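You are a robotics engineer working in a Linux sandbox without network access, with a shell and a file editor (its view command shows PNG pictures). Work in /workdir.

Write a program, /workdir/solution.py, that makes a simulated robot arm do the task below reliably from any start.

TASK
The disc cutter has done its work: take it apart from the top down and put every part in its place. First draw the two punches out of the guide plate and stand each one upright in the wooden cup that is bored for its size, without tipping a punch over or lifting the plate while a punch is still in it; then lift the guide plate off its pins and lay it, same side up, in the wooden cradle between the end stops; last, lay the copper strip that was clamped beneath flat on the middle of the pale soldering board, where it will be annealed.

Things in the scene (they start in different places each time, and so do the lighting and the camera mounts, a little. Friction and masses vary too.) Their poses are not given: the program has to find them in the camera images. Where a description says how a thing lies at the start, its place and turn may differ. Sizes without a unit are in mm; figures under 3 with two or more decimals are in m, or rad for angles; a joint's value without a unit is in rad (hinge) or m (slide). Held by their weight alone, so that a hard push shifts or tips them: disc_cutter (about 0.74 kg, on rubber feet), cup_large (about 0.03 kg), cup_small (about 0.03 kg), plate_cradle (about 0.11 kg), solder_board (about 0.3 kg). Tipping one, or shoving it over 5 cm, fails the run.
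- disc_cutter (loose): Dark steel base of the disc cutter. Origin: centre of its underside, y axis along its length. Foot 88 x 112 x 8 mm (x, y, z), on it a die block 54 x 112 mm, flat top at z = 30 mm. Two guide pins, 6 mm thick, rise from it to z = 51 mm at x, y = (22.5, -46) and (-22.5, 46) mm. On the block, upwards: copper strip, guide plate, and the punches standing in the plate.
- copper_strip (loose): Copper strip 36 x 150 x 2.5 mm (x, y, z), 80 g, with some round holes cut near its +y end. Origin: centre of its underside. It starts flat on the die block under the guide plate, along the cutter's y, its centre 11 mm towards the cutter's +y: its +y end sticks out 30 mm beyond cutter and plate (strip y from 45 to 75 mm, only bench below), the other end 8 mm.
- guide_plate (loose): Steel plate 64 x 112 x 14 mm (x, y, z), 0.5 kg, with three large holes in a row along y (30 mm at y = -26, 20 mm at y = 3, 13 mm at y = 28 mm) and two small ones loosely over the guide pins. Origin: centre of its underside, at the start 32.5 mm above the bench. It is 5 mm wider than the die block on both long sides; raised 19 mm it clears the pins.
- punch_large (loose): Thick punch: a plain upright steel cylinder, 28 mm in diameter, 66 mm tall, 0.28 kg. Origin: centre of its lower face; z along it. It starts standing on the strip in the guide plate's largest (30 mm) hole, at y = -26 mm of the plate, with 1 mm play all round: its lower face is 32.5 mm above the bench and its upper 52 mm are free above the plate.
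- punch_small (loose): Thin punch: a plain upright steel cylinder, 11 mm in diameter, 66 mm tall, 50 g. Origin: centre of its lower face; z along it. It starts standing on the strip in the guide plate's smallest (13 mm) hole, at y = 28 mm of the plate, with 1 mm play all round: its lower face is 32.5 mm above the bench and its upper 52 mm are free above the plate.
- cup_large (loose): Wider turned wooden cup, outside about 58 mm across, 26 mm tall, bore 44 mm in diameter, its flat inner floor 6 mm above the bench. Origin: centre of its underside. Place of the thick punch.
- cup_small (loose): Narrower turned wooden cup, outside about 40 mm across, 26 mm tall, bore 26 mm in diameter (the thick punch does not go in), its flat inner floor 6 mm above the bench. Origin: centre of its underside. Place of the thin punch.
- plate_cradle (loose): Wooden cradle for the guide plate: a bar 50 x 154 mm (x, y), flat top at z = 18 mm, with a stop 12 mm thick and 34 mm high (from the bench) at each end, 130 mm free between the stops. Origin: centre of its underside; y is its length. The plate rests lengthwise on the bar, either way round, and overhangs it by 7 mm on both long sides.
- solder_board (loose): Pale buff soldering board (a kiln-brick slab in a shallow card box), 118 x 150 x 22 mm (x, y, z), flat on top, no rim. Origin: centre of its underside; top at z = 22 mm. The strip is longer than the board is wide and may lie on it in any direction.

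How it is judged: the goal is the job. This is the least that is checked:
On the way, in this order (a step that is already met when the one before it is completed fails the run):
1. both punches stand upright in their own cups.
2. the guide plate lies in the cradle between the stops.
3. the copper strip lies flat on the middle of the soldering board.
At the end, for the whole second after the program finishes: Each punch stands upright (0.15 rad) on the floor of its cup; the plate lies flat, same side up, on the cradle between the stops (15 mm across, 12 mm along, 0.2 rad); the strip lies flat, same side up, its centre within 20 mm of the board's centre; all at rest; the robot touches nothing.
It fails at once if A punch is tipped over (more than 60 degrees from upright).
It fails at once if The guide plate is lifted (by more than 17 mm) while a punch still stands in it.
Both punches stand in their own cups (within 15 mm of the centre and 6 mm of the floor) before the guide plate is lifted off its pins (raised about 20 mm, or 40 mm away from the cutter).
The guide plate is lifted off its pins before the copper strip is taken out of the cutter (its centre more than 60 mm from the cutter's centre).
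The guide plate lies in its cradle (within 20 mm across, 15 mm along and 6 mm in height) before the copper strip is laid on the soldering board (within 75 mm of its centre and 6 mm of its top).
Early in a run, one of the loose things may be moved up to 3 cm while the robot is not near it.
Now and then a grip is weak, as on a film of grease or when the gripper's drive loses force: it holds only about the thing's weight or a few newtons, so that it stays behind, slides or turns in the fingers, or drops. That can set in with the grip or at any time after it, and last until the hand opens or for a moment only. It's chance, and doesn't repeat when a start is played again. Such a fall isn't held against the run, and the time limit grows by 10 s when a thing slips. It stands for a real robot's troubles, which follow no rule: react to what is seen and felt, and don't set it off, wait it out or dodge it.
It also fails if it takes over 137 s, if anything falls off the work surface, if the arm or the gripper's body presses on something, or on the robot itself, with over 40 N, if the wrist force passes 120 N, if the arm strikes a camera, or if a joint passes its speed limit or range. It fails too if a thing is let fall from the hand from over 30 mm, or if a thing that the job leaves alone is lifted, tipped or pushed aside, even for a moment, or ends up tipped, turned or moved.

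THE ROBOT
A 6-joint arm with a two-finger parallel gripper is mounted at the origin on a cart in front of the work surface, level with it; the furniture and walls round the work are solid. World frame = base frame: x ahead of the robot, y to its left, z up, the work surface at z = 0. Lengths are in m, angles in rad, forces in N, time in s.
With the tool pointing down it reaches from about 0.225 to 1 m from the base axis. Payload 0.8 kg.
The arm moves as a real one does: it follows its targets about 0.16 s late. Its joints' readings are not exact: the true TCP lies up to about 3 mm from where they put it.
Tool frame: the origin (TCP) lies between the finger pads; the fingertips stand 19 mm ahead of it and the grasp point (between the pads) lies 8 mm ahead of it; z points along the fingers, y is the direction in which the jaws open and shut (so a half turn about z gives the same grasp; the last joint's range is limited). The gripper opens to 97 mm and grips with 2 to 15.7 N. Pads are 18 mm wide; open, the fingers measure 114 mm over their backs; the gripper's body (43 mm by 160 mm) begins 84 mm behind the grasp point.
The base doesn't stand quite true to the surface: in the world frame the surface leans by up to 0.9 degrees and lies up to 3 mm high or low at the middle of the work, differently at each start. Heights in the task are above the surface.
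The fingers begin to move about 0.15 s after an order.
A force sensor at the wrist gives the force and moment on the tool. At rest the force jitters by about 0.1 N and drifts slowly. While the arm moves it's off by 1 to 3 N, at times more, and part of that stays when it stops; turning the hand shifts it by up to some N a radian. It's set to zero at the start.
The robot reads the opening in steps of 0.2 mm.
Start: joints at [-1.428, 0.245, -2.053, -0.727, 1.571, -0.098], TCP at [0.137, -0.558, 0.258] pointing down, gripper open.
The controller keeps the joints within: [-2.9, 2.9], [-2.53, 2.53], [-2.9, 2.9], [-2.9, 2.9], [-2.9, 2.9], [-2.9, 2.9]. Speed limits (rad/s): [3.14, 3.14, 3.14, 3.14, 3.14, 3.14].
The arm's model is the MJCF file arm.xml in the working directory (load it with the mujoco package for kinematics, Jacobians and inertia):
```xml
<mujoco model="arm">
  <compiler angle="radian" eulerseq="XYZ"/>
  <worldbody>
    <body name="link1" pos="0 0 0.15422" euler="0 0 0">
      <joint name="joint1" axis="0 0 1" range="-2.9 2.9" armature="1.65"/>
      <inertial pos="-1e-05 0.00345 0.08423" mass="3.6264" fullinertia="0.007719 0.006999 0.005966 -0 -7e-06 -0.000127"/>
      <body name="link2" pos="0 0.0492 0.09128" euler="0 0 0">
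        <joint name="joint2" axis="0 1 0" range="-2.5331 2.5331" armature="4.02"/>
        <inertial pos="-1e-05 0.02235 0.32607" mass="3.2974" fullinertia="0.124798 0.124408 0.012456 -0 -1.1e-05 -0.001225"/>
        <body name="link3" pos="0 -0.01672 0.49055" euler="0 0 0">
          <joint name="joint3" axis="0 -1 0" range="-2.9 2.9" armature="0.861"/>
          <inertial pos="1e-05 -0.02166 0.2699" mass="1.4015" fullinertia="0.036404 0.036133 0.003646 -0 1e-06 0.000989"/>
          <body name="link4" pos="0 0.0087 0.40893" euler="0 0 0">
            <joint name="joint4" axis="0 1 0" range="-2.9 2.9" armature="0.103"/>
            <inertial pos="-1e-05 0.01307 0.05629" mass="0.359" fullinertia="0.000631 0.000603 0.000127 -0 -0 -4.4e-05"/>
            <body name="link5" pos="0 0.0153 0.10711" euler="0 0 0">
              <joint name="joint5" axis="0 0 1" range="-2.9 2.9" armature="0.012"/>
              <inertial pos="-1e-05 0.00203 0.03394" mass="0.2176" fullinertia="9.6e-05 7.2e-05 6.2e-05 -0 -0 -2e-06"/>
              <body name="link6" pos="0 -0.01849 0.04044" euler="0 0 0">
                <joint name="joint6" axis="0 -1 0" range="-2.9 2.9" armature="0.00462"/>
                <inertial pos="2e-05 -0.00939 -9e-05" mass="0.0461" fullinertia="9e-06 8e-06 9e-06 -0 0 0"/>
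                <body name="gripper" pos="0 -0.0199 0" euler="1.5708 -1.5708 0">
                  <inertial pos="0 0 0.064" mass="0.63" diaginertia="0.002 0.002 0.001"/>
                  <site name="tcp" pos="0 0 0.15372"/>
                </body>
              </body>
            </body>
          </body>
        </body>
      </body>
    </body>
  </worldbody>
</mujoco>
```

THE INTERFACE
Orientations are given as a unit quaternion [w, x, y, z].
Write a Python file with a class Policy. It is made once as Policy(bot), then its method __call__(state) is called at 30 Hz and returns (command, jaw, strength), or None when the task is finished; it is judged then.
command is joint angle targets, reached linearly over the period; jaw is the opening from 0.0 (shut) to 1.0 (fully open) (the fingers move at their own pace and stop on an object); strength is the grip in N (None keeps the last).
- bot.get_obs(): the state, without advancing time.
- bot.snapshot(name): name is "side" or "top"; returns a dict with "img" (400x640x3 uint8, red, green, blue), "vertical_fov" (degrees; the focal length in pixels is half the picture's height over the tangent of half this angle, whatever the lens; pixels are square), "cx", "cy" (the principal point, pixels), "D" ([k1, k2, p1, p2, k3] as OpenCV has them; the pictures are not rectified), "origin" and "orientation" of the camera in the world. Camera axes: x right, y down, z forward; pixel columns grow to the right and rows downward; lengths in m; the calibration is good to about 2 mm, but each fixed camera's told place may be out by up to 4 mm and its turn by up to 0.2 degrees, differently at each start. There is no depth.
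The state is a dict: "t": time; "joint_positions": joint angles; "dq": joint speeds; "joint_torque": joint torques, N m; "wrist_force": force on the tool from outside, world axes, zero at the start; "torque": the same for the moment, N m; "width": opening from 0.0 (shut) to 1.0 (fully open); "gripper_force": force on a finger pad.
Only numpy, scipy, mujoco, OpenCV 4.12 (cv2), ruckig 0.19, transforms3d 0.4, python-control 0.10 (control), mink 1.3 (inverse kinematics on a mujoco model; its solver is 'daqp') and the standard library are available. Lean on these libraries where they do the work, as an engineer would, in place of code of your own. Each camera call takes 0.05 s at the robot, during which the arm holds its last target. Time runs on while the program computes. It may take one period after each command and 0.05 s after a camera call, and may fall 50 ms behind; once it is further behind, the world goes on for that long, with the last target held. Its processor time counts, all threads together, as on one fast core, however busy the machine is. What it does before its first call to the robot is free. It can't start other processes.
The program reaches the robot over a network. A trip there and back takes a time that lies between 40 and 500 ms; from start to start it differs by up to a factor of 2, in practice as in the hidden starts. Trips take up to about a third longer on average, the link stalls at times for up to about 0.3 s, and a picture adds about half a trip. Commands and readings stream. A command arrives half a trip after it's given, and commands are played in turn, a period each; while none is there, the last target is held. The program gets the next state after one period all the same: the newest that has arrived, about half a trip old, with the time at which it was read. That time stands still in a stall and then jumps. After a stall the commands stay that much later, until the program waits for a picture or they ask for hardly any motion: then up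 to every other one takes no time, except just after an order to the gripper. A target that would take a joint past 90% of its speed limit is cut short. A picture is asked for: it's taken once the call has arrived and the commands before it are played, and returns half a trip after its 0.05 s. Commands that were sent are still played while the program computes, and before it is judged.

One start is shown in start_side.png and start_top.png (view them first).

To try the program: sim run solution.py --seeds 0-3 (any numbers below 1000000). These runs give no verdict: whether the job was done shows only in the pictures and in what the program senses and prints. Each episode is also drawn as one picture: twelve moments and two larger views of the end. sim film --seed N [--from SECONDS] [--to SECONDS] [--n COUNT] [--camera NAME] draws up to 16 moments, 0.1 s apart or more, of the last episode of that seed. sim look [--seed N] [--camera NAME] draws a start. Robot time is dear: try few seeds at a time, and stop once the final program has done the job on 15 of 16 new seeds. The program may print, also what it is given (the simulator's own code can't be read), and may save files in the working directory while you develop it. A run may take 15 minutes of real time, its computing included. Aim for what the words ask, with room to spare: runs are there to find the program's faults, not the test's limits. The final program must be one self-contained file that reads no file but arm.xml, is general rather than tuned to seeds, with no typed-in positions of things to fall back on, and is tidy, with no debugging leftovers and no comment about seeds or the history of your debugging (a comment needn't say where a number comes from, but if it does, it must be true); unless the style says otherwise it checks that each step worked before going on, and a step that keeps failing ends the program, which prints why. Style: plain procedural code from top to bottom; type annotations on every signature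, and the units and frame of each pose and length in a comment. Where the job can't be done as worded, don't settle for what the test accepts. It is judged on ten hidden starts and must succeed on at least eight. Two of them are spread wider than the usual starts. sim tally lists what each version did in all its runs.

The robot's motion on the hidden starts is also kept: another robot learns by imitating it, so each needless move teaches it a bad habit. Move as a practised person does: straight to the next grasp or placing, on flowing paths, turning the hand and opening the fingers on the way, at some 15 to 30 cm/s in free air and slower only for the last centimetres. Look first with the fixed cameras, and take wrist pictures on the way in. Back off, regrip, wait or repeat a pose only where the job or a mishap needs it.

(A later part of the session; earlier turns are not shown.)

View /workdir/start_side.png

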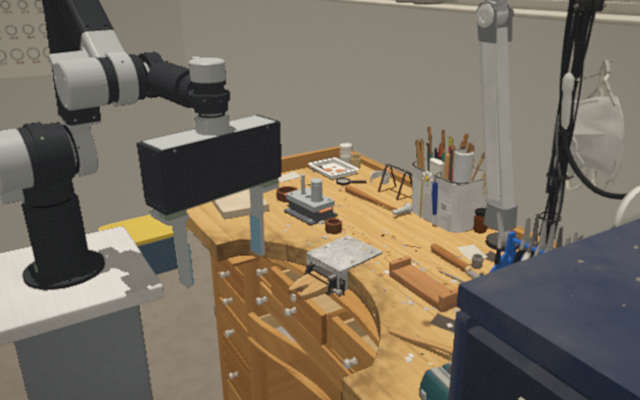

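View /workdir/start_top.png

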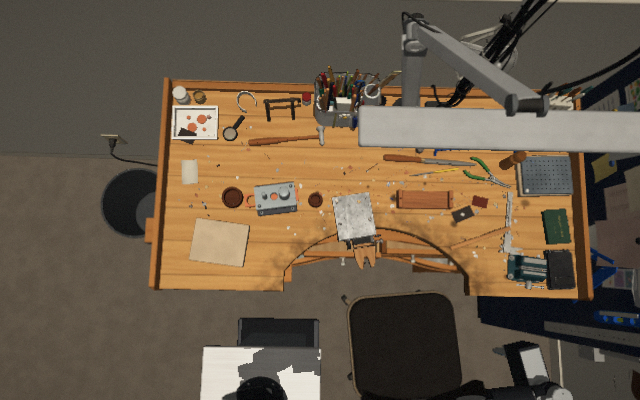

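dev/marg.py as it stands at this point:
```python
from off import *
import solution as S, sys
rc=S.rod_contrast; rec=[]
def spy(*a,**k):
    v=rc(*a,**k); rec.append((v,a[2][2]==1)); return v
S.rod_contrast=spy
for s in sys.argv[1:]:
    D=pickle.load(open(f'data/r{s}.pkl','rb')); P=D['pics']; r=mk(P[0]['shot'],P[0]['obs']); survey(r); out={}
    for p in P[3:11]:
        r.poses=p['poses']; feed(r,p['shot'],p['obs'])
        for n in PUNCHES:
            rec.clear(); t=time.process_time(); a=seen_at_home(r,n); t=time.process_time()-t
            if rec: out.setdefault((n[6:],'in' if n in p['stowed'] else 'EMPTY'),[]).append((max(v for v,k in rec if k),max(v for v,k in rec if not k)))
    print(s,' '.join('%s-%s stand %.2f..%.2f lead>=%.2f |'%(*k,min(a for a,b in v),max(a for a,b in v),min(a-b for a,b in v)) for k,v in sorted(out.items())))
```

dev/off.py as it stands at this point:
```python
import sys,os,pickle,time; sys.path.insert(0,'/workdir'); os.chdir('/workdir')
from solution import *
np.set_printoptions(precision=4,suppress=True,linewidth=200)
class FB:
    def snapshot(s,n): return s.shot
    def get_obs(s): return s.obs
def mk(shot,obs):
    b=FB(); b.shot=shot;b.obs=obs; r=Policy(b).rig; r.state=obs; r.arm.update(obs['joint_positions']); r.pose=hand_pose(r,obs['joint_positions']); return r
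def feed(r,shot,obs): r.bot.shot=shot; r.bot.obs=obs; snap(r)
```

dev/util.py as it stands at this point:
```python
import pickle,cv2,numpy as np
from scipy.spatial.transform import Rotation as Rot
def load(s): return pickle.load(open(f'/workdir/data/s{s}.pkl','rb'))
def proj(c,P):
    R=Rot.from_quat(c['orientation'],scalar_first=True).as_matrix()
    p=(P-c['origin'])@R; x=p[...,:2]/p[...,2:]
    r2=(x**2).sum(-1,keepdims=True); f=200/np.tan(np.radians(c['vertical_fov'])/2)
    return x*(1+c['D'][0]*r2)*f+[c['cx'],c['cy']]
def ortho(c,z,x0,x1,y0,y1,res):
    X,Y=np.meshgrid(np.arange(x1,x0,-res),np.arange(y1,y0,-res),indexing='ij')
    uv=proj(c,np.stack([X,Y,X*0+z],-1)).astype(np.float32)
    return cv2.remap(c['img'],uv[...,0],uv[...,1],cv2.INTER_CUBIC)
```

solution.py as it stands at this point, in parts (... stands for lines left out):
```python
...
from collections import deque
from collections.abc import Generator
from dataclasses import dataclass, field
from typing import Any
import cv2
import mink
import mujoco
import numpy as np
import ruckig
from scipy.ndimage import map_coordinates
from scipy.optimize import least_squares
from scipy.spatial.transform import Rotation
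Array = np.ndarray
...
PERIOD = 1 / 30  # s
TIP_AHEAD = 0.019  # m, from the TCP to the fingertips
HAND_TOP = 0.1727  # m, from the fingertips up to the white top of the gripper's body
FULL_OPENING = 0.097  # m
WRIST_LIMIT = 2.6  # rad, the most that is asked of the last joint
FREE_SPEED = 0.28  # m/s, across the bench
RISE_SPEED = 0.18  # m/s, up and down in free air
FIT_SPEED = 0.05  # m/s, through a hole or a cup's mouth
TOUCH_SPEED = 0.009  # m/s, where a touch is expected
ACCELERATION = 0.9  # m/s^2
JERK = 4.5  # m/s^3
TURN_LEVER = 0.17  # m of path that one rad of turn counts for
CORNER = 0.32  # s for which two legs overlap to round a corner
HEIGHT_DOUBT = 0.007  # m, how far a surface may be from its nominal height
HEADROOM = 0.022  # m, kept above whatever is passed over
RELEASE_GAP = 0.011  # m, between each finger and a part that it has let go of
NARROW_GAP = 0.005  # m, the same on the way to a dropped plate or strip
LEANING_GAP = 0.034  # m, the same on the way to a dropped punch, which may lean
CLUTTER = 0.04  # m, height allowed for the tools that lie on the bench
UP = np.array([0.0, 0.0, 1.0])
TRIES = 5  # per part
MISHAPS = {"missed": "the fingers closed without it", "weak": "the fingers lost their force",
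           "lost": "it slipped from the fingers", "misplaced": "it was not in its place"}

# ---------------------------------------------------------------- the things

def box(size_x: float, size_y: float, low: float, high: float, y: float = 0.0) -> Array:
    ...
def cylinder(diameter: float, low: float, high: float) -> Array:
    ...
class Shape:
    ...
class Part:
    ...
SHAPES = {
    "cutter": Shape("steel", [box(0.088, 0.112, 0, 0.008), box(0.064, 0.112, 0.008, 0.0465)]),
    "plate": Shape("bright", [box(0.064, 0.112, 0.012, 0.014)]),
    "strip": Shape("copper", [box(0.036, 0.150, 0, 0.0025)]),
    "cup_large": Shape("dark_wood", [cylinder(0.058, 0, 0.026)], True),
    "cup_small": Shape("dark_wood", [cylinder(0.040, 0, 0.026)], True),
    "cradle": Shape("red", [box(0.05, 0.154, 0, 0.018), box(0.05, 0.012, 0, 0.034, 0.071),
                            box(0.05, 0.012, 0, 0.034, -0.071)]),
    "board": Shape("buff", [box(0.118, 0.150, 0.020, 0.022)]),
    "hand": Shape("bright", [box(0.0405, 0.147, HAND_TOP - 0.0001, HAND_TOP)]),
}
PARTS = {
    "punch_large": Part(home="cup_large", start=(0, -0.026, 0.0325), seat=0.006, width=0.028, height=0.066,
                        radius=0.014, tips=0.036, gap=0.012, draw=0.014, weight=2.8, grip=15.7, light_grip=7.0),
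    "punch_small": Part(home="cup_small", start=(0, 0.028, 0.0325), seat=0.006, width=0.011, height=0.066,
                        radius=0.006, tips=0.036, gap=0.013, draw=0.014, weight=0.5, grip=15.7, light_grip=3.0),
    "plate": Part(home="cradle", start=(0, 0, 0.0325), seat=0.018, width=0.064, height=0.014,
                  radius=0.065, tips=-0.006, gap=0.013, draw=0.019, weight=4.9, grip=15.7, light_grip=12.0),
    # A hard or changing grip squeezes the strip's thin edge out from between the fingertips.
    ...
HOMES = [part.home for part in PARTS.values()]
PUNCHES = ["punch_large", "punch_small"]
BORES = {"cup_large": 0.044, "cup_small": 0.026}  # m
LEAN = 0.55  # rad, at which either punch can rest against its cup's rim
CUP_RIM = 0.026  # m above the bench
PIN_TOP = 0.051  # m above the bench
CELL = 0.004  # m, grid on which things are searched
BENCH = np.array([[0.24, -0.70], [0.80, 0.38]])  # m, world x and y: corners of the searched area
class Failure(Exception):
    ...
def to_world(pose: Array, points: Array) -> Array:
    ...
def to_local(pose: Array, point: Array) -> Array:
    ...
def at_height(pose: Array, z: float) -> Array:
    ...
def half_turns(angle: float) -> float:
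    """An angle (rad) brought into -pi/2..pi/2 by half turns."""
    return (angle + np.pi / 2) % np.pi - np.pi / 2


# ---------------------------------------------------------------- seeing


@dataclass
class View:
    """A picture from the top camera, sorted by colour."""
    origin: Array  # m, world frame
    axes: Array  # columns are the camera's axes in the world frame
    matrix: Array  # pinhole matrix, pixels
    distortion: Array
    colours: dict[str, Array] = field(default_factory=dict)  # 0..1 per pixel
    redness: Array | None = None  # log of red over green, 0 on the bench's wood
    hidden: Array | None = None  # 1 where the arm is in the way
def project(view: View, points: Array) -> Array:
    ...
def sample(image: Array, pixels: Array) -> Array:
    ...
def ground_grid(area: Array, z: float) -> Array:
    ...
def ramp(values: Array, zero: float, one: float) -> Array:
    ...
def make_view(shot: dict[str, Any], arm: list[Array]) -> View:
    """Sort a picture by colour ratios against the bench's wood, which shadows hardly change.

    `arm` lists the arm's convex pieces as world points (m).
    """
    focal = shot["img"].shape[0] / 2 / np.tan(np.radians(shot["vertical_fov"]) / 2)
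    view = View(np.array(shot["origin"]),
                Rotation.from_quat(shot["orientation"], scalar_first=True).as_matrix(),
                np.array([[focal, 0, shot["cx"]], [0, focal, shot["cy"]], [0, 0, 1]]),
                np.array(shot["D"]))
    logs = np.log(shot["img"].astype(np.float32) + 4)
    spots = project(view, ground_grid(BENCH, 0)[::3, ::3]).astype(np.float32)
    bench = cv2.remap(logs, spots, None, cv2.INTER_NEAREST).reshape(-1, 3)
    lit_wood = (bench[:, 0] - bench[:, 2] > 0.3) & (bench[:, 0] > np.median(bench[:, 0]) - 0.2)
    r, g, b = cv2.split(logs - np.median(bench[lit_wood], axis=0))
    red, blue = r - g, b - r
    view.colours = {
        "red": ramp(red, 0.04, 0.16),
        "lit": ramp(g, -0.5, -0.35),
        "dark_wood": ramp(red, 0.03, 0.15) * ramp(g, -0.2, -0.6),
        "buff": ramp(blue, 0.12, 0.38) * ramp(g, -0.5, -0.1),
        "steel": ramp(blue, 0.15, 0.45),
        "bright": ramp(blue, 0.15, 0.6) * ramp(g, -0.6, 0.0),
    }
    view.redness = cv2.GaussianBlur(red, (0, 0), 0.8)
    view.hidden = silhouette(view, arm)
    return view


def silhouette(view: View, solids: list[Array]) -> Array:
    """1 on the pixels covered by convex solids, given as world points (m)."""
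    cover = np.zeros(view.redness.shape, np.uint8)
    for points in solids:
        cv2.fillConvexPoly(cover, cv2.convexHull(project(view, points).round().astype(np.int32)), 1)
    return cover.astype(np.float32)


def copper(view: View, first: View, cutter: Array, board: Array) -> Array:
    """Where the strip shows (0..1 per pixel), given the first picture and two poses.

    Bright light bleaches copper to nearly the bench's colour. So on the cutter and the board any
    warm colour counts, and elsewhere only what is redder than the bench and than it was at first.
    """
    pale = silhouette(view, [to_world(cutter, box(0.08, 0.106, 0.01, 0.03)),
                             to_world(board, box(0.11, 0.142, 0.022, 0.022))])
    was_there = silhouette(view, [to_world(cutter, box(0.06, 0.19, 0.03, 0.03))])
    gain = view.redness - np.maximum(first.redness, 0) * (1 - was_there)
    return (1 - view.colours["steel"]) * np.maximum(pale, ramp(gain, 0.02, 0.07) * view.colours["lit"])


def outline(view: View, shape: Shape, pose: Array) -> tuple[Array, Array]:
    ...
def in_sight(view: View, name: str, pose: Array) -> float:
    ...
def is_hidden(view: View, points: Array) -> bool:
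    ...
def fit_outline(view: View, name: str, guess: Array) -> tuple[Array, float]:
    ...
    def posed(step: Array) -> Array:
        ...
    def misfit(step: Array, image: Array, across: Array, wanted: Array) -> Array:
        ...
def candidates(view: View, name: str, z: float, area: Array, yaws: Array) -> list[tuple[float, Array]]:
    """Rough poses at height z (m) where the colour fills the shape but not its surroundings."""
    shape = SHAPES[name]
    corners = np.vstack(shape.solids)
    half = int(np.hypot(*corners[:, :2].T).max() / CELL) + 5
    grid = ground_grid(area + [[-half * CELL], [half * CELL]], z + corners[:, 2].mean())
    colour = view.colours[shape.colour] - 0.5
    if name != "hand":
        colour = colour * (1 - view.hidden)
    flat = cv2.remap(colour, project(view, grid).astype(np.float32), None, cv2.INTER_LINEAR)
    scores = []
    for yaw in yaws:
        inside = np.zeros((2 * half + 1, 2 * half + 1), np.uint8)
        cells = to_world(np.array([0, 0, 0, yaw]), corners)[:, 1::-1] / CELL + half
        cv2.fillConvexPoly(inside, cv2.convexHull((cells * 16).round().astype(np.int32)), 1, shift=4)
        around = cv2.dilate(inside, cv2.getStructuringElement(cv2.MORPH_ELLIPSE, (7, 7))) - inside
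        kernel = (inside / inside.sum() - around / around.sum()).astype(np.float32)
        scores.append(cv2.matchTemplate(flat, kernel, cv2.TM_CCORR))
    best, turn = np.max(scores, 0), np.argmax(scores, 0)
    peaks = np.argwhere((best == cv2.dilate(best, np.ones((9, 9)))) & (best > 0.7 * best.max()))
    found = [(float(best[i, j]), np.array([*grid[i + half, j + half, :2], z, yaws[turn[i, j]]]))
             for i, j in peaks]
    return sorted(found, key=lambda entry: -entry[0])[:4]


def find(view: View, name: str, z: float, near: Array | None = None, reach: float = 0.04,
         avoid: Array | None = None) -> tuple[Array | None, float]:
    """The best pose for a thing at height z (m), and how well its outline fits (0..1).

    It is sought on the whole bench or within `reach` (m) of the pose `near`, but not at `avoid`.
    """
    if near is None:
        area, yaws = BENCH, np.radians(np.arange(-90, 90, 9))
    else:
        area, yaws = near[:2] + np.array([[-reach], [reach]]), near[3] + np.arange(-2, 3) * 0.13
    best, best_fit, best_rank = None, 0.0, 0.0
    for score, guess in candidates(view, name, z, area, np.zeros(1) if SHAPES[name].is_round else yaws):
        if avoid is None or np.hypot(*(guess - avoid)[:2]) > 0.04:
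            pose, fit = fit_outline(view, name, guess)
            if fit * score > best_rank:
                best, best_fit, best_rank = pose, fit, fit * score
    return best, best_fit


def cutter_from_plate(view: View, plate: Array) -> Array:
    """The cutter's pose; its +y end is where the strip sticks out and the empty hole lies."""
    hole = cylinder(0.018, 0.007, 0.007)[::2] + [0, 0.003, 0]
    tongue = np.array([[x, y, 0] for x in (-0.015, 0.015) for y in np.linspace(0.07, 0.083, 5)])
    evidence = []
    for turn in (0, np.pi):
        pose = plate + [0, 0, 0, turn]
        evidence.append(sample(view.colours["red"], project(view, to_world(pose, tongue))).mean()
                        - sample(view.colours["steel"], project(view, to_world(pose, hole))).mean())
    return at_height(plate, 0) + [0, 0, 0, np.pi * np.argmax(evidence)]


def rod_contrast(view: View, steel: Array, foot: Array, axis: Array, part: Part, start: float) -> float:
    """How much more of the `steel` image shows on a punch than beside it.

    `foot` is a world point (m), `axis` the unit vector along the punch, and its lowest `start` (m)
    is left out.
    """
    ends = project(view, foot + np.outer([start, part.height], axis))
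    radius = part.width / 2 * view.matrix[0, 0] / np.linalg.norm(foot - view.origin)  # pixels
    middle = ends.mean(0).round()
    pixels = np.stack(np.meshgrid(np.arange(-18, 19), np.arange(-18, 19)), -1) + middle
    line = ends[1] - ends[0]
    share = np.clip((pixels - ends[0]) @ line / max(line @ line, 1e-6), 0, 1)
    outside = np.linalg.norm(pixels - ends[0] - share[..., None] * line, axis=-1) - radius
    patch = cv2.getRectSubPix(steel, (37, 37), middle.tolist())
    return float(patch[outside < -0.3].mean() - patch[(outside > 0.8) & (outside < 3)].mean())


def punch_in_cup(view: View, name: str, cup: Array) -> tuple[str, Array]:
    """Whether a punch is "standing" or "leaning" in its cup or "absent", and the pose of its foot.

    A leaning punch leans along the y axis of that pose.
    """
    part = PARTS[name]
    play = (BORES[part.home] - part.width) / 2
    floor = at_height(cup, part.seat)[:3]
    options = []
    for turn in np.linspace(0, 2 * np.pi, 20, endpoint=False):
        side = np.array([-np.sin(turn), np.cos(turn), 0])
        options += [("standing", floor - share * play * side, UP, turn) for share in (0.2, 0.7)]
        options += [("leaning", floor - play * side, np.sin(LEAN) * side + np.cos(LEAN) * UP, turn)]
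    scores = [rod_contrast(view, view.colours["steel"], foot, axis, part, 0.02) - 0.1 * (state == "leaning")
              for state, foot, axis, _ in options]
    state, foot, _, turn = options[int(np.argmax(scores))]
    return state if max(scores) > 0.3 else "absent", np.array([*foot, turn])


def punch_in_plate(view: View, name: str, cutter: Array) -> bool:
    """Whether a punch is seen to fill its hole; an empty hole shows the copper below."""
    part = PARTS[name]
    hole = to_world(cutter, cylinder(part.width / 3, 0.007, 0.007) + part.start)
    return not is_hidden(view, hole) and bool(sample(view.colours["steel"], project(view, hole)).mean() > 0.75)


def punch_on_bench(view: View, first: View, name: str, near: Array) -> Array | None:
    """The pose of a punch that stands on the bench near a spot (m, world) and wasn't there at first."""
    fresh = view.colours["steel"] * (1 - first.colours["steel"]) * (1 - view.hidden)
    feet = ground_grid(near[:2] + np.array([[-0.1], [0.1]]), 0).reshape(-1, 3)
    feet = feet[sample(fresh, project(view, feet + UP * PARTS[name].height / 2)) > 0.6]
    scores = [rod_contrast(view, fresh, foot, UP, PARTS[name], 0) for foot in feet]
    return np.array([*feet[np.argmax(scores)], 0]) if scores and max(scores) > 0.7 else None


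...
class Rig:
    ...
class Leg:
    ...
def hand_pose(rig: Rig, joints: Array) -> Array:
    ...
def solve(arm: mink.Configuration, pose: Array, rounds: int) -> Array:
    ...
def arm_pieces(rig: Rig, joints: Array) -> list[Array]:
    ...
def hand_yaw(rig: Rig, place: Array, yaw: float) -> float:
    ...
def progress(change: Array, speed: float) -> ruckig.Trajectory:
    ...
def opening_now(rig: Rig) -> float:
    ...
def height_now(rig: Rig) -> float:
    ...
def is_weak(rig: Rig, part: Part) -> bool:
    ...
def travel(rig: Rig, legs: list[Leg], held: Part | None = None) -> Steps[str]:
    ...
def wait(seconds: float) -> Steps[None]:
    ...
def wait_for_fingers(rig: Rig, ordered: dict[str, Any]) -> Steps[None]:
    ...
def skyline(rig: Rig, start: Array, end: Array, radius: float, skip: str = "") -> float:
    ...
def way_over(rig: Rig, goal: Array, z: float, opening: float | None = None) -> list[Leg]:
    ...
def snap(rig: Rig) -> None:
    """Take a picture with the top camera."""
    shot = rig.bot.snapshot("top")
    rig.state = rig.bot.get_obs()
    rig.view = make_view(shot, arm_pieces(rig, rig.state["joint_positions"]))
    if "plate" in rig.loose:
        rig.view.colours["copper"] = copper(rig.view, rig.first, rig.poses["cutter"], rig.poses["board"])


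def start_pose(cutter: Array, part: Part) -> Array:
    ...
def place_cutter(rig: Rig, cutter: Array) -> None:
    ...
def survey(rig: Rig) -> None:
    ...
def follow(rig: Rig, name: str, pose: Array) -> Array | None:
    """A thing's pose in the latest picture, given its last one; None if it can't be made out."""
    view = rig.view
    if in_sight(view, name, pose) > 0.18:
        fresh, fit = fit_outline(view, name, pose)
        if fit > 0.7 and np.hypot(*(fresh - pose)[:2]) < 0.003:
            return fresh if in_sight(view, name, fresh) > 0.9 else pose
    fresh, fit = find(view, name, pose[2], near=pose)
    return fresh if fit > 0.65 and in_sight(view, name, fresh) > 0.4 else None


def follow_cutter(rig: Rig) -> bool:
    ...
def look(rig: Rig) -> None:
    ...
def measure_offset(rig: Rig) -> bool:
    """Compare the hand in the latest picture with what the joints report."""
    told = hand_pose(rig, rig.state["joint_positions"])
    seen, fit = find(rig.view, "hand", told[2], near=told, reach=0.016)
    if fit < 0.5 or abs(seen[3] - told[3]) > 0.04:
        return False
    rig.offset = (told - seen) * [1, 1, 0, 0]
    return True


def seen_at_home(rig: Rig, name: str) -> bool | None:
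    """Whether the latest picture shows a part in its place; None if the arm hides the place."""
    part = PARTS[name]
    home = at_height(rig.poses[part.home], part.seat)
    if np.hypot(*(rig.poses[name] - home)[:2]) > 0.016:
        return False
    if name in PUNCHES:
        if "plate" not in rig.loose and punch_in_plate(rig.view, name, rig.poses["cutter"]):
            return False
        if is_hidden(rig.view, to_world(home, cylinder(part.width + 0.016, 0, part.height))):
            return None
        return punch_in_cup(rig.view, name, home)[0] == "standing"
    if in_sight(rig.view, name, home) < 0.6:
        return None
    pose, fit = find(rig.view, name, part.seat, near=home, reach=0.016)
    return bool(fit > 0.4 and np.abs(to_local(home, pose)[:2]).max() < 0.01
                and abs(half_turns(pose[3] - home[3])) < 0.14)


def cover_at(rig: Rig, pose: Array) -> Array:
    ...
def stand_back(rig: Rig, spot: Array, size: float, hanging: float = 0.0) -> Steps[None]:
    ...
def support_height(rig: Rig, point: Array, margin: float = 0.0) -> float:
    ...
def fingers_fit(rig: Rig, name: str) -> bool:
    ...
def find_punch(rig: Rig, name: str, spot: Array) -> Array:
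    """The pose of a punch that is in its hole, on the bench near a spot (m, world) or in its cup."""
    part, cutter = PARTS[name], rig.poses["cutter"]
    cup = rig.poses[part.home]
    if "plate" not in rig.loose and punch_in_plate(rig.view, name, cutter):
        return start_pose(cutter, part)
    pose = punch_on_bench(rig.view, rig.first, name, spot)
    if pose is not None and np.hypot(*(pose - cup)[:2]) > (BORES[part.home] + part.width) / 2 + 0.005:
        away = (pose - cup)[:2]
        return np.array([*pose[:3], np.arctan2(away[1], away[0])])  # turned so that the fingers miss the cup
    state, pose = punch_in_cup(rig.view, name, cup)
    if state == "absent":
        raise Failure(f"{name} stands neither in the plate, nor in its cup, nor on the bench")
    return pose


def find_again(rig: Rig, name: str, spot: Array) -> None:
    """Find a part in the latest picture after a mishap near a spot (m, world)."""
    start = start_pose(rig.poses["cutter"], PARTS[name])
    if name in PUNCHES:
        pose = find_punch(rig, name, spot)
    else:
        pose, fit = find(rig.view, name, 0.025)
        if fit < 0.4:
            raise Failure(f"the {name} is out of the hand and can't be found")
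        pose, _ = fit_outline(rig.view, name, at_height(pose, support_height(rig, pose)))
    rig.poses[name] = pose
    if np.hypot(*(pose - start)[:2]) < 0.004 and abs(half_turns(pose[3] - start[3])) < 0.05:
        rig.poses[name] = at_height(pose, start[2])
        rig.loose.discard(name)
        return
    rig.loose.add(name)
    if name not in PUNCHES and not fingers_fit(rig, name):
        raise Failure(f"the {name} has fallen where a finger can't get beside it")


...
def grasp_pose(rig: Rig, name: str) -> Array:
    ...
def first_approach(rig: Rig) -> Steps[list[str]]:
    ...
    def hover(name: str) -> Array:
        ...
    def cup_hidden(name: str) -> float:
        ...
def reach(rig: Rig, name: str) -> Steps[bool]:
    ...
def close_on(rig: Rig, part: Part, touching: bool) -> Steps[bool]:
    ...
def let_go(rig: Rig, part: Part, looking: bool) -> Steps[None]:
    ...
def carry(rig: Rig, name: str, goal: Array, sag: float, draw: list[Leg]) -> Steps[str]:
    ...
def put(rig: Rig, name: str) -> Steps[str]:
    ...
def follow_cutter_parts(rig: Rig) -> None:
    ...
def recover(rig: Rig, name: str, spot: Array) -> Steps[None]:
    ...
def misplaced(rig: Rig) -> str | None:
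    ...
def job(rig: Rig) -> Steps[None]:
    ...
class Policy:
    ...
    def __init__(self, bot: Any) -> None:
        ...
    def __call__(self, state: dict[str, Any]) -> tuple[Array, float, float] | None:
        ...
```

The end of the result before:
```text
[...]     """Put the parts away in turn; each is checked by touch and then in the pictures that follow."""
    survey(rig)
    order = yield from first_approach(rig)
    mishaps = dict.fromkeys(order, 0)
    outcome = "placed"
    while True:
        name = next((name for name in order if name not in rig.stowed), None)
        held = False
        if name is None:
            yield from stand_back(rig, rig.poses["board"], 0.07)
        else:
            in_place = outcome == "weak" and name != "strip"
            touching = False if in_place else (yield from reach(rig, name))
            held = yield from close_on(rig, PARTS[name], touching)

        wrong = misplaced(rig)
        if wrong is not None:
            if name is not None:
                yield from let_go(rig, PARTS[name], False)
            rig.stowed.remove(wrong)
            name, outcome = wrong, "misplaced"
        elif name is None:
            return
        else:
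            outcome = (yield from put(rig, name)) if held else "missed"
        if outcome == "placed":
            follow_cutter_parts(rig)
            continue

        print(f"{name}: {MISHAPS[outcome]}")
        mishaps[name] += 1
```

```bash
cd /workdir; python - <<'E'
s=open('solution.py').read()
def rep(a,b):
    global s
    assert s.count(a)==1,a
    s=s.replace(a,b)
rep('''    hidden: Array | None = None''','''    lightness: Array | None = None  # log of green, 0 on the bench's wood
    hidden: Array | None = None''')
rep('''        "lit": ramp(g, -0.5, -0.35),
''','')
rep('''    view.redness = cv2.GaussianBlur(red, (0, 0), 0.8)
''','''    view.redness, view.lightness = cv2.GaussianBlur(red, (0, 0), 0.8), g
''')
rep('''    return (1 - view.colours["steel"]) * np.maximum(pale, ramp(gain, 0.02, 0.07) * view.colours["lit"])
''','''    unshaded = ramp(view.lightness, -0.5, -0.35)
    return (1 - view.colours["steel"]) * np.maximum(pale, ramp(gain, 0.02, 0.07) * unshaded)


def new_steel(view: View, first: View) -> Array:
    """Where steel shows (0..1 per pixel) that is not the arm and not as it was in the first picture."""
    changed = np.maximum(1 - first.colours["steel"], ramp(np.abs(view.lightness - first.lightness), 0.1, 0.25))
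    return view.colours["steel"] * changed * (1 - view.hidden)
''')
rep('''    if "plate" in rig.loose:
        rig.view.colours''','''    if rig.first is not None:
        rig.view.colours["new_steel"] = new_steel(rig.view, rig.first)
    if "plate" in rig.loose:
        rig.view.colours''')
rep("view: View, steel: Array, foot","view: View, foot")
rep("How much more of the `steel` image shows","How much more new steel shows")
rep("cv2.getRectSubPix(steel,",'cv2.getRectSubPix(view.colours["new_steel"],')
rep('rod_contrast(view, view.colours["steel"], foot','rod_contrast(view, foot')
rep('''def punch_on_bench(view: View, first: View, name''','''def punch_on_bench(view: View, name''')
rep(''' (m, world) and wasn't there at first."""
    fresh = view.colours["steel"] * (1 - first.colours["steel"]) * (1 - view.hidden)
''',''' (m, world)."""
''')
rep("feet[sample(fresh, ",'feet[sample(view.colours["new_steel"], ')
rep("rod_contrast(view, fresh, foot","rod_contrast(view, foot")
rep("punch_on_bench(rig.view, rig.first, ","punch_on_bench(rig.view, ")
rep("reach: float = 0.04","within: float = 0.04"); rep("or within `reach` (m) of","or `within` (m) of"); rep("[[-reach], [reach]]","[[-within], [within]]")
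s=s.replace("reach=0.016","within=0.016")
open('solution.py','w').write(s)
E
cd dev; sed -i 's/a\[2\]\[2\]==1/a[2][2]==1/; s/r.poses=p\[.poses.\]; feed/r.poses=dict(p["poses"]); r.loose={"plate"}; r.poses.update({n:r.poses[PARTS[n].home] for n in PUNCHES}); feed/' marg.py; OMP_NUM_THREADS=1 python marg.py 0 1 2 3 4 5 6 7 8 9 10 11;  OMP_NUM_THREADS=1 python - <<'E'
from off import *
import solution as S
P=pickle.load(open('data/f1.pkl','rb'))['pics']; r=mk(P[0]['shot'],P[0]['obs']); survey(r); p=P[8]; r.poses=p['poses']; feed(r,p['shot'],p['obs'])
print(p['obs']['t'],r.poses['cup_small'],r.poses['punch_small'],punch_in_cup(r.view,'punch_small',r.poses['cup_small']),punch_on_bench(r.view,'punch_small',r.poses['punch_small']))
P=pickle.load(open('data/f0.pkl','rb'))['pics']; r=mk(P[0]['shot'],P[0]['obs']); survey(r); p=P[7]; r.poses=p['poses']; feed(r,p['shot'],p['obs'])
print(punch_in_cup(r.view,'punch_small',r.poses['cup_small']),punch_on_bench(r.view,'punch_small',r.poses['punch_small']))
for s in range(16):
    d=pickle.load(open(f'data/s{s}.pkl','rb')); r=mk(d['top'],d['obs']); survey(r); v=r.view; plate=r.poses['plate']
    hole = cylinder(0.018, 0.007, 0.007)[::2] + [0, 0.003, 0]
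    tongue = np.array([[x, y, 0] for x in (-0.015, 0.015) for y in np.linspace(0.07, 0.083, 5)])
    print(s,[(round(float(sample(v.colours["red"], project(v, to_world(plate+[0,0,0,t], tongue))).mean()),2),round(float(sample(v.colours["steel"], project(v, to_world(plate+[0,0,0,t], hole))).mean()),2)) for t in (0,np.pi)],
      [ [round(sc*fit_outline(v,n,g)[1],2) for sc,g in candidates(v,n,.0325*(n=='plate'),BENCH,np.zeros(1) if n[:3]=='cup' else np.radians(np.arange(-90,90,9)))] for n in ['plate']+HOMES])
E
```

```text
0 large-in stand 0.91..0.93 lead>=0.30 | small-EMPTY stand 0.00..0.00 lead>=-0.04 | small-in stand 0.92..0.93 lead>=0.54 |
1 large-EMPTY stand 0.02..0.02 lead>=-0.00 | large-in stand 0.89..0.91 lead>=0.40 | small-EMPTY stand 0.02..0.05 lead>=0.00 | small-in stand 0.92..0.93 lead>=0.47 |
2 large-in stand 0.91..0.92 lead>=0.36 | small-EMPTY stand 0.00..0.01 lead>=0.00 | small-in stand 0.97..0.97 lead>=0.54 |
3 large-in stand 0.95..0.95 lead>=0.39 | small-EMPTY stand 0.04..0.06 lead>=0.02 | small-in stand 0.96..0.96 lead>=0.40 |
4 large-in stand 0.94..0.95 lead>=0.48 | small-EMPTY stand 0.00..0.01 lead>=-0.00 | small-in stand 0.98..0.98 lead>=0.56 |
5 large-in stand 0.96..0.96 lead>=0.49 | small-EMPTY stand 0.06..0.06 lead>=0.03 | small-in stand 0.95..0.95 lead>=0.47 |
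6 large-EMPTY stand 0.00..0.00 lead>=-0.01 | large-in stand 0.98..0.99 lead>=0.42 | small-EMPTY stand 0.00..0.00 lead>=0.00 | small-in stand 0.94..0.96 lead>=0.55 |
7 large-EMPTY stand 0.01..0.01 lead>=0.00 | large-in stand 0.98..0.99 lead>=0.45 | small-in stand 0.97..0.98 lead>=0.48 |
8 large-in stand 0.69..0.70 lead>=0.07 | small-EMPTY stand 0.00..0.00 lead>=-0.02 | small-in stand 1.00..1.00 lead>=0.63 |
9 large-EMPTY stand 0.00..0.00 lead>=-0.00 | large-in stand 0.96..0.96 lead>=0.41 | small-in stand 0.96..0.97 lead>=0.56 |
10 large-in stand 0.95..0.96 lead>=0.35 | small-EMPTY stand 0.02..0.02 lead>=0.01 | small-in stand 0.94..0.95 lead>=0.58 |
11 large-in stand 0.88..0.89 lead>=0.37 | small-EMPTY stand 0.02..0.04 lead>=-0.02 | small-in stand 0.93..0.95 lead>=0.57 |
22.7 [0.6419 0.243  0.     0.    ] [0.6208 0.2223 0.006  0.    ] ('absent', array([0.6463, 0.249 , 0.006 , 2.5133])) [0.6208 0.2223 0.     0.    ]
('leaning', array([ 0.6451, -0.23  ,  0.006 ,  1.2566])) None
0 [(0.99, 0.65), (0.09, 0.62)] [[0.7, 0.28, 0.27, 0.28], [0.78], [0.82, 0.25], [0.73], [0.92, 0.29, 0.48]]
1 [(0.94, 0.59), (0.0, 0.66)] [[0.71, 0.29, 0.29, 0.29], [0.83], [0.34, 0.5, 0.47], [0.87], [0.84, 0.54, 0.3, 0.27]]
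2 [(0.99, 0.63), (0.09, 0.65)] [[0.62, 0.42, 0.28, 0.28], [0.71, 0.29], [0.86, 0.28], [0.76], [0.84, 0.29, 0.29, 0.48]]
3 [(0.98, 0.54), (0.0, 0.62)] [[0.76, 0.28, 0.28, 0.29], [0.86], [0.69, 0.24], [0.7], [0.88, 0.53, 0.29, 0.28]]
4 [(0.71, 0.61), (0.0, 0.6)] [[0.72, 0.29, 0.29, 0.3], [0.89], [0.87, 0.25], [0.8], [0.84, 0.56, 0.28, 0.39]]
5 [(0.9, 0.46), (0.01, 0.61)] [[0.75, 0.29, 0.38, 0.29], [0.71], [0.87, 0.22], [0.3, 0.29, 0.28, 0.18], [0.88, 0.29, 0.29, 0.44]]
6 [(0.02, 0.54), (0.0, 0.61)] [[0.76, 0.28, 0.29, 0.28], [0.73], [0.54, 0.25, 0.19], [0.78], [0.83, 0.51, 0.29]]
7 [(0.99, 0.49), (0.0, 0.6)] [[0.75, 0.29, 0.29, 0.29], [0.85], [0.83, 0.29], [0.83], [0.86, 0.56, 0.29, 0.28]]
8 [(0.88, 0.57), (0.05, 0.63)] [[0.74, 0.28, 0.3, 0.28], [0.7], [0.83, 0.27], [0.76], [0.84, 0.29, 0.28]]
9 [(0.11, 0.65), (0.0, 0.62)] [[0.75, 0.29, 0.29, 0.29], [0.82], [0.82, 0.21], [0.66], [0.89, 0.29]]
10 [(0.84, 0.49), (0.0, 0.64)] [[0.73, 0.29, 0.29, 0.29], [0.83], [0.68, 0.31], [0.68], [0.9, 0.49, 0.3]]
11 [(0.98, 0.66), (0.0, 0.63)] [[0.61, 0.28, 0.3, 0.29], [0.74], [0.69, 0.25], [0.64], [0.87, 0.28]]
12 [(0.93, 0.55), (0.0, 0.62)] [[0.75, 0.29, 0.4, 0.37], [0.67, 0.52], [0.85, 0.25], [0.85], [0.89, 0.53, 0.29, 0.29]]
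13 [(0.98, 0.58), (0.0, 0.64)] [[0.81, 0.29, 0.28, 0.29], [0.78], [0.63, 0.29, 0.25], [0.65], [0.83, 0.54, 0.29, 0.29]]
14 [(1.0, 0.73), (0.0, 0.64)] [[0.7, 0.28, 0.28, 0.27], [0.88], [0.8, 0.25], [0.78], [0.87, 0.29, 0.28]]
15 [(0.86, 0.58), (0.08, 0.61)] [[0.74, 0.29, 0.3, 0.29], [0.75], [0.67, 0.27], [0.82], [0.85, 0.29]]
```

```bash
cd /workdir/dev; OMP_NUM_THREADS=1 python - <<'E'
from off import *
for s in range(16):
    d=pickle.load(open(f'data/s{s}.pkl','rb')); r=mk(d['top'],d['obs']); survey(r); v=r.view
    g=ground_grid(np.array([[-.018,-.055],[.018,.055]]),.018).reshape(-1,3)
    c=sample(v.redness,project(v,to_world(r.poses['cradle'],g)))
    st=sample(v.redness,project(v,ground_grid(np.array([[.47,-.5],[.5,-.42]]),0).reshape(-1,3)))
    al=sample(v.redness,project(v,ground_grid(BENCH,0).reshape(-1,3)))
    print(s,'cradle',np.percentile(c,[10,50]).round(2),'stain',np.percentile(st,[50,90]).round(2),'all',np.percentile(al,[90,95,97,99]).round(2),np.median(d['top']['img'][150:200,200:450].reshape(-1,3),0))
E
```

```text
0 cradle [0.14 0.15] stain [0.01 0.02] all [0.05 0.12 0.14 0.2 ] [224. 172. 100.]
1 cradle [0.19 0.2 ] stain [-0.18 -0.01] all [0.03 0.09 0.14 0.2 ] [222. 167.  94.]
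2 cradle [0.14 0.15] stain [-0.07  0.04] all [0.06 0.13 0.15 0.23] [232. 182. 106.]
3 cradle [0.13 0.14] stain [-0.12  0.01] all [0.04 0.11 0.13 0.21] [224. 172. 102.]
4 cradle [0.22 0.24] stain [-0.13  0.09] all [0.14 0.21 0.24 0.34] [231. 202. 117.]
5 cradle [0.28 0.29] stain [0.14 0.3 ] all [0.16 0.22 0.28 0.35] [229. 201. 115.]
6 cradle [0.18 0.19] stain [-0.16  0.06] all [0.1  0.15 0.17 0.2 ] [208. 174. 102.]
7 cradle [0.18 0.18] stain [-0.17 -0.02] all [0.06 0.11 0.16 0.24] [214. 166.  95.]
8 cradle [0.27 0.29] stain [-0.12  0.08] all [0.16 0.23 0.28 0.37] [232. 205. 116.]
9 cradle [0.2  0.21] stain [0.07 0.21] all [0.1  0.16 0.2  0.29] [234. 193. 112.]
10 cradle [0.14 0.15] stain [0.01 0.08] all [0.03 0.09 0.12 0.17] [227. 172. 101.]
11 cradle [0.13 0.13] stain [0.   0.01] all [0.05 0.11 0.13 0.19] [216. 161.  92.]
12 cradle [0.19 0.19] stain [0.02 0.04] all [0.07 0.14 0.17 0.22] [235. 187. 111.]
13 cradle [0.14 0.14] stain [-0.16 -0.  ] all [0.03 0.08 0.11 0.17] [218. 170. 101.]
14 cradle [0.15 0.16] stain [-0.17  0.01] all [0.05 0.12 0.15 0.2 ] [223. 167.  96.]
15 cradle [0.23 0.24] stain [-0.13  0.02] all [0.12 0.18 0.2  0.26] [231. 204. 121.]
```

```bash
cd /workdir; python - <<'E'
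s=open('solution.py').read()
def rep(a,b):
    global s
    assert s.count(a)==1,a
    s=s.replace(a,b)
def between(a,b,new):
    global s
    i=s.index(a); j=s.index(b,i); s=s[:i]+new+s[j:]
between('''    red, blue = r - g''','''def silhouette''','''    red, blue = r - g, b - r
    view.redness, view.lightness = cv2.GaussianBlur(red, (0, 0), 0.8), g
    view.hidden = silhouette(view, arm)
    # How red the darker woods look depends on the light, so take their level from the picture.
    red_wood = np.percentile(sample(view.redness, spots)[sample(view.hidden, spots) < 0.5], 97)
    view.colours = {
        "red": ramp(red, 0.35 * red_wood, red_wood),
        "dark_wood": ramp(red, 0.03, 0.15) * ramp(g, -0.2, -0.6),
        "buff": ramp(blue, 0.12, 0.38) * ramp(g, -0.5, -0.1),
        "steel": ramp(blue, 0.15, 0.45),
        "bright": ramp(blue, 0.15, 0.6) * ramp(g, -0.6, 0.0),
    }
    return view


''')
rep('''        kernel = (inside''','''        if shape.is_round:  # only a cup's rim counts, whatever lies in it
            inside -= cv2.erode(inside, cv2.getStructuringElement(cv2.MORPH_ELLIPSE, (5, 5)))
        kernel = (inside''')
rep("(best > 0.7 * best.max()))","(best > 0.6 * best.max()))")
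rep('''            if fit * score > best_rank:
                best, best_fit, best_rank = pose, fit, fit * score''','''            if score * fit ** 2 > best_rank:
                best, best_fit, best_rank = pose, fit, score * fit ** 2''')
between("def cutter_from_plate","def rod_contrast",'''def cutter_from_plate(view: View, plate: Array) -> Array:
    """The cutter's pose; its +y end is where the strip sticks out and the empty hole reaches further."""
    hole = np.array([[x, 0.009, 0.007] for x in (-0.003, 0, 0.003)])  # m, plate's frame
    tongue = np.array([[x, y, 0] for x in (-0.015, 0.015) for y in np.linspace(0.07, 0.083, 5)])  # the same
    evidence = []
    for turn in (0, np.pi):
        pose = plate + [0, 0, 0, turn]
        evidence.append(sample(ramp(view.redness, 0, 0.1), project(view, to_world(pose, tongue))).mean()
                        - sample(view.colours["steel"], project(view, to_world(pose, hole))).mean())
    return at_height(plate, 0) + [0, 0, 0, np.pi * np.argmax(evidence)]


''')
open('solution.py','w').write(s)
E
cd dev; cat > audit.py <<'E'
from off import *
import sys
for f in sys.argv[1:]:
    d=pickle.load(open(f'data/{f}.pkl','rb')); sh,ob=(d['top'],d['obs']) if 'top' in d else (d['pics'][0]['shot'],d['pics'][0]['obs'])
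    r=mk(sh,ob); t=time.process_time(); survey(r); t=time.process_time()-t; v=r.view; plate=r.poses['plate']
    hole = np.array([[x, 0.009, 0.007] for x in (-0.003, 0, 0.003)])
    tongue = np.array([[x, y, 0] for x in (-0.015, 0.015) for y in np.linspace(0.07, 0.083, 5)])
    e=np.array([(sample(ramp(v.redness,0,.1), project(v, to_world(plate+[0,0,0,t], tongue))).mean(),-sample(v.colours["steel"], project(v, to_world(plate+[0,0,0,t], hole))).mean()) for t in (0,np.pi)])
    o=''
    for n in ['plate']+HOMES:
        C=[(sc*fit_outline(v,n,g)[1]**2,np.hypot(*(g-r.poses[n])[:2])<.02) for sc,g in candidates(v,n,.0325*(n=='plate'),BENCH,np.zeros(1) if n[:3]=='cup' else np.radians(np.arange(-90,90,9))) if n!='cup_small' or np.hypot(*(g-r.poses['cup_large'])[:2])>.04]
        o+=' %s %.2f/%.2f (%.3f %.3f)'%(n[-5:],max(a for a,b in C if b),max([a for a,b in C if not b]+[0]),*r.poses[n][:2])
    print(f,'%.2fs dir'%t,(e[0]-e[1]).round(2),o)
E
OMP_NUM_THREADS=1 python audit.py s{0..15}
```

```text
s0 0.20s dir [0.81 0.84]  plate 0.68/0.14 (0.620 -0.085) large 0.67/0.00 (0.623 0.157) small 0.73/0.07 (0.633 -0.242) radle 0.74/0.00 (0.579 -0.414) board 0.92/0.34 (0.456 0.118)
s1 0.19s dir [0.91 0.97]  plate 0.70/0.14 (0.608 0.016) large 0.73/0.00 (0.628 -0.168) small 0.50/0.07 (0.643 0.243) radle 0.87/0.00 (0.432 0.140) board 0.78/0.40 (0.524 -0.405)
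s2 0.19s dir [0.68 0.97]  plate 0.57/0.29 (0.582 -0.017) large 0.64/0.00 (0.632 0.188) small 0.81/0.13 (0.676 -0.195) radle 0.77/0.00 (0.472 0.089) board 0.80/0.35 (0.526 -0.394)
s3 0.19s dir [0.97 0.96]  plate 0.76/0.14 (0.578 -0.060) large 0.79/0.00 (0.647 -0.257) small 0.56/0.06 (0.636 0.227) radle 0.78/0.00 (0.514 0.166) board 0.86/0.39 (0.523 -0.396)
s4 0.20s dir [0.91 0.97]  plate 0.71/0.15 (0.597 -0.007) large 0.84/0.00 (0.668 -0.243) small 0.83/0.07 (0.613 0.149) radle 0.70/0.00 (0.444 0.172) board 0.82/0.42 (0.520 -0.386)
s5 0.18s dir [0.84 0.97]  plate 0.75/0.24 (0.625 -0.023) large 0.55/0.00 (0.628 -0.284) small 0.82/0.10 (0.637 0.169) radle 0.55/0.00 (0.522 -0.390) board 0.87/0.31 (0.489 0.147)
s6 0.21s dir [0.07 0.97]  plate 0.76/0.14 (0.507 -0.029) large 0.62/0.00 (0.650 -0.149) small 0.34/0.07 (0.661 0.088) radle 0.62/0.00 (0.444 0.168) board 0.81/0.38 (0.508 -0.392)
s7 0.19s dir [1.   0.98]  plate 0.75/0.15 (0.584 -0.016) large 0.76/0.00 (0.630 -0.155) small 0.74/0.10 (0.664 0.183) radle 0.77/0.00 (0.429 0.093) board 0.83/0.43 (0.522 -0.411)
s8 0.19s dir [0.8  0.99]  plate 0.74/0.15 (0.607 0.061) large 0.71/0.00 (0.624 0.209) small 0.74/0.10 (0.614 -0.181) radle 0.77/0.00 (0.428 0.102) board 0.80/0.12 (0.518 -0.407)
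s9 0.17s dir [0.46 0.98]  plate 0.75/0.14 (0.530 -0.040) large 0.79/0.00 (0.642 -0.178) small 0.75/0.09 (0.632 0.103) radle 0.66/0.00 (0.528 -0.406) board 0.86/0.13 (0.449 0.161)
s10 0.19s dir [0.97 0.99]  plate 0.72/0.14 (0.564 -0.069) large 0.73/0.00 (0.593 0.125) small 0.51/0.08 (0.651 -0.246) radle 0.70/0.00 (0.514 -0.398) board 0.90/0.35 (0.446 0.173)
s11 0.19s dir [0.97 0.94]  plate 0.54/0.15 (0.537 -0.086) large 0.63/0.00 (0.644 -0.220) small 0.56/0.07 (0.541 0.104) radle 0.74/0.00 (0.553 -0.431) board 0.86/0.12 (0.411 0.060)
s12 0.22s dir [0.96 0.99]  plate 0.75/0.27 (0.611 0.016) large 0.73/0.00 (0.661 0.220) small 0.79/0.10 (0.625 -0.213) radle 0.78/0.00 (0.570 -0.382) board 0.87/0.40 (0.499 0.128)
s13 0.19s dir [1.   0.98]  plate 0.81/0.14 (0.579 -0.008) large 0.65/0.00 (0.539 0.202) small 0.48/0.05 (0.657 -0.274) radle 0.78/0.00 (0.392 0.178) board 0.81/0.40 (0.503 -0.399)
s14 0.19s dir [0.97 0.94]  plate 0.68/0.14 (0.623 -0.141) large 0.81/0.00 (0.608 0.074) small 0.73/0.07 (0.635 -0.262) radle 0.80/0.00 (0.405 0.123) board 0.86/0.12 (0.506 -0.385)
s15 0.20s dir [0.66 1.  ]  plate 0.74/0.15 (0.556 0.032) large 0.62/0.00 (0.648 0.178) small 0.52/0.08 (0.648 -0.205) radle 0.77/0.15 (0.418 0.073) board 0.81/0.13 (0.516 -0.396)
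```

```bash
cd /workdir; python - <<'E'
s=open('solution.py').read()
def rep(a,b):
    global s
    assert s.count(a)==1,a
    s=s.replace(a,b)
rep('''    return fresh if fit > 0.65 and in_sight(view, name, fresh) > 0.4 else None
''','''    seen = 0.0 if fresh is None else in_sight(view, name, fresh)
    return fresh if (seen > 0.9 and fit > 0.5) or (seen > 0.4 and fit > 0.65) else None
''')
rep('''NARROW_GAP = 0.005  # m, the same on the way to a dropped plate or strip''','''NARROW_GAP = 0.005  # m, between each open finger and a dropped plate or strip''')
rep('''LEANING_GAP = 0.034  # m, the same on the way to a dropped punch, which may lean''','''LEANING_GAP = 0.034  # m, between each open finger and the foot of a dropped punch, which may lean''')
rep('''UP = np.array([0.0, 0.0, 1.0])''','''UP = np.array([0.0, 0.0, 1.0])  # world frame''')
rep("np.linspace(0.07, 0.083, 5)])  # the same","np.linspace(0.07, 0.083, 5)])  # m, plate's frame")
open('solution.py','w').write(s)
E
awk 'length>120{print FILENAME": "FNR": "length}' solution.py; wc -l solution.py; python -m pyflakes solution.py 2>&1 | head; python - <<'E'
import ast
t=ast.parse(open('/workdir/solution.py').read())
for n in ast.walk(t):
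    if isinstance(n,ast.FunctionDef):
        if n.returns is None or any(a.annotation is None and a.arg!='self' for a in n.args.args): print('unannotated',n.name)
src=open('/workdir/solution.py').read()
import re
for n in t.body:
    nm=n.name if isinstance(n,(ast.FunctionDef,ast.ClassDef)) else n.targets[0].id if isinstance(n,ast.Assign) else None
    if nm and len(re.findall(r'\b'+nm+r'\b',src))<2: print('unused',nm)
E
sim run solution.py --seeds 100-107
```

```text
1042 solution.py
unused Policy
seed 100: ran (36.38 s, 0.63 s of it while the program computed)
  peaks (forces smoothed over 0.04 s; joint_speed as a share of its limit): {'wrist_N': 20.88, 'joint_speed': 0.32}
  printed:
    done: every part is in its place
seed 101: ran (37.25 s, 0.56 s of it while the program computed)
  peaks (forces smoothed over 0.04 s; joint_speed as a share of its limit): {'wrist_N': 20.98, 'joint_speed': 0.41}
  printed:
    done: every part is in its place
seed 102: ran (44.35 s, 0.81 s of it while the program computed)
  peaks (forces smoothed over 0.04 s; joint_speed as a share of its limit): {'wrist_N': 16.92, 'joint_speed': 0.42}
  printed:
    punch_large: it slipped from the fingers
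    done: every part is in its place
seed 103: ran (38.58 s, 0.7 s of it while the program computed)
  peaks (forces smoothed over 0.04 s; joint_speed as a share of its limit): {'wrist_N': 21.72, 'joint_speed': 0.48}
  printed:
    done: every part is in its place
seed 104: ran (35.68 s, 0.62 s of it while the program computed)
  peaks (forces smoothed over 0.04 s; joint_speed as a share of its limit): {'wrist_N': 19.59, 'joint_speed': 0.47}
  printed:
    done: every part is in its place
seed 105: ran (37.9 s, 0.68 s of it while the program computed)
  peaks (forces smoothed over 0.04 s; joint_speed as a share of its limit): {'wrist_N': 24.31, 'joint_speed': 0.42}
  printed:
    punch_large: the fingers lost their force
    done: every part is in its place
seed 106: ran (43.21 s, 0.97 s of it while the program computed)
  peaks (forces smoothed over 0.04 s; joint_speed as a share of its limit): {'wrist_N': 30.47, 'joint_speed': 0.44}
  printed:
    done: every part is in its place
seed 107: ran (38.3 s, 0.47 s of it while the program computed)
  peaks (forces smoothed over 0.04 s; joint_speed as a share of its limit): {'wrist_N': 34.46, 'joint_speed': 0.41}
  printed:
    done: every part is in its place
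seed 100 drawn, picture: /workdir/pics/film_51_100.png
seed 101 drawn, picture: /workdir/pics/film_51_101.png
seed 102 drawn, picture: /workdir/pics/film_51_102.png
seed 103 drawn, picture: /workdir/pics/film_51_103.png
seed 104 drawn, picture: /workdir/pics/film_51_104.png
seed 105 drawn, picture: /workdir/pics/film_51_105.png
seed 106 drawn, picture: /workdir/pics/film_51_106.png
seed 107 drawn, picture: /workdir/pics/film_51_107.png
8 run
```

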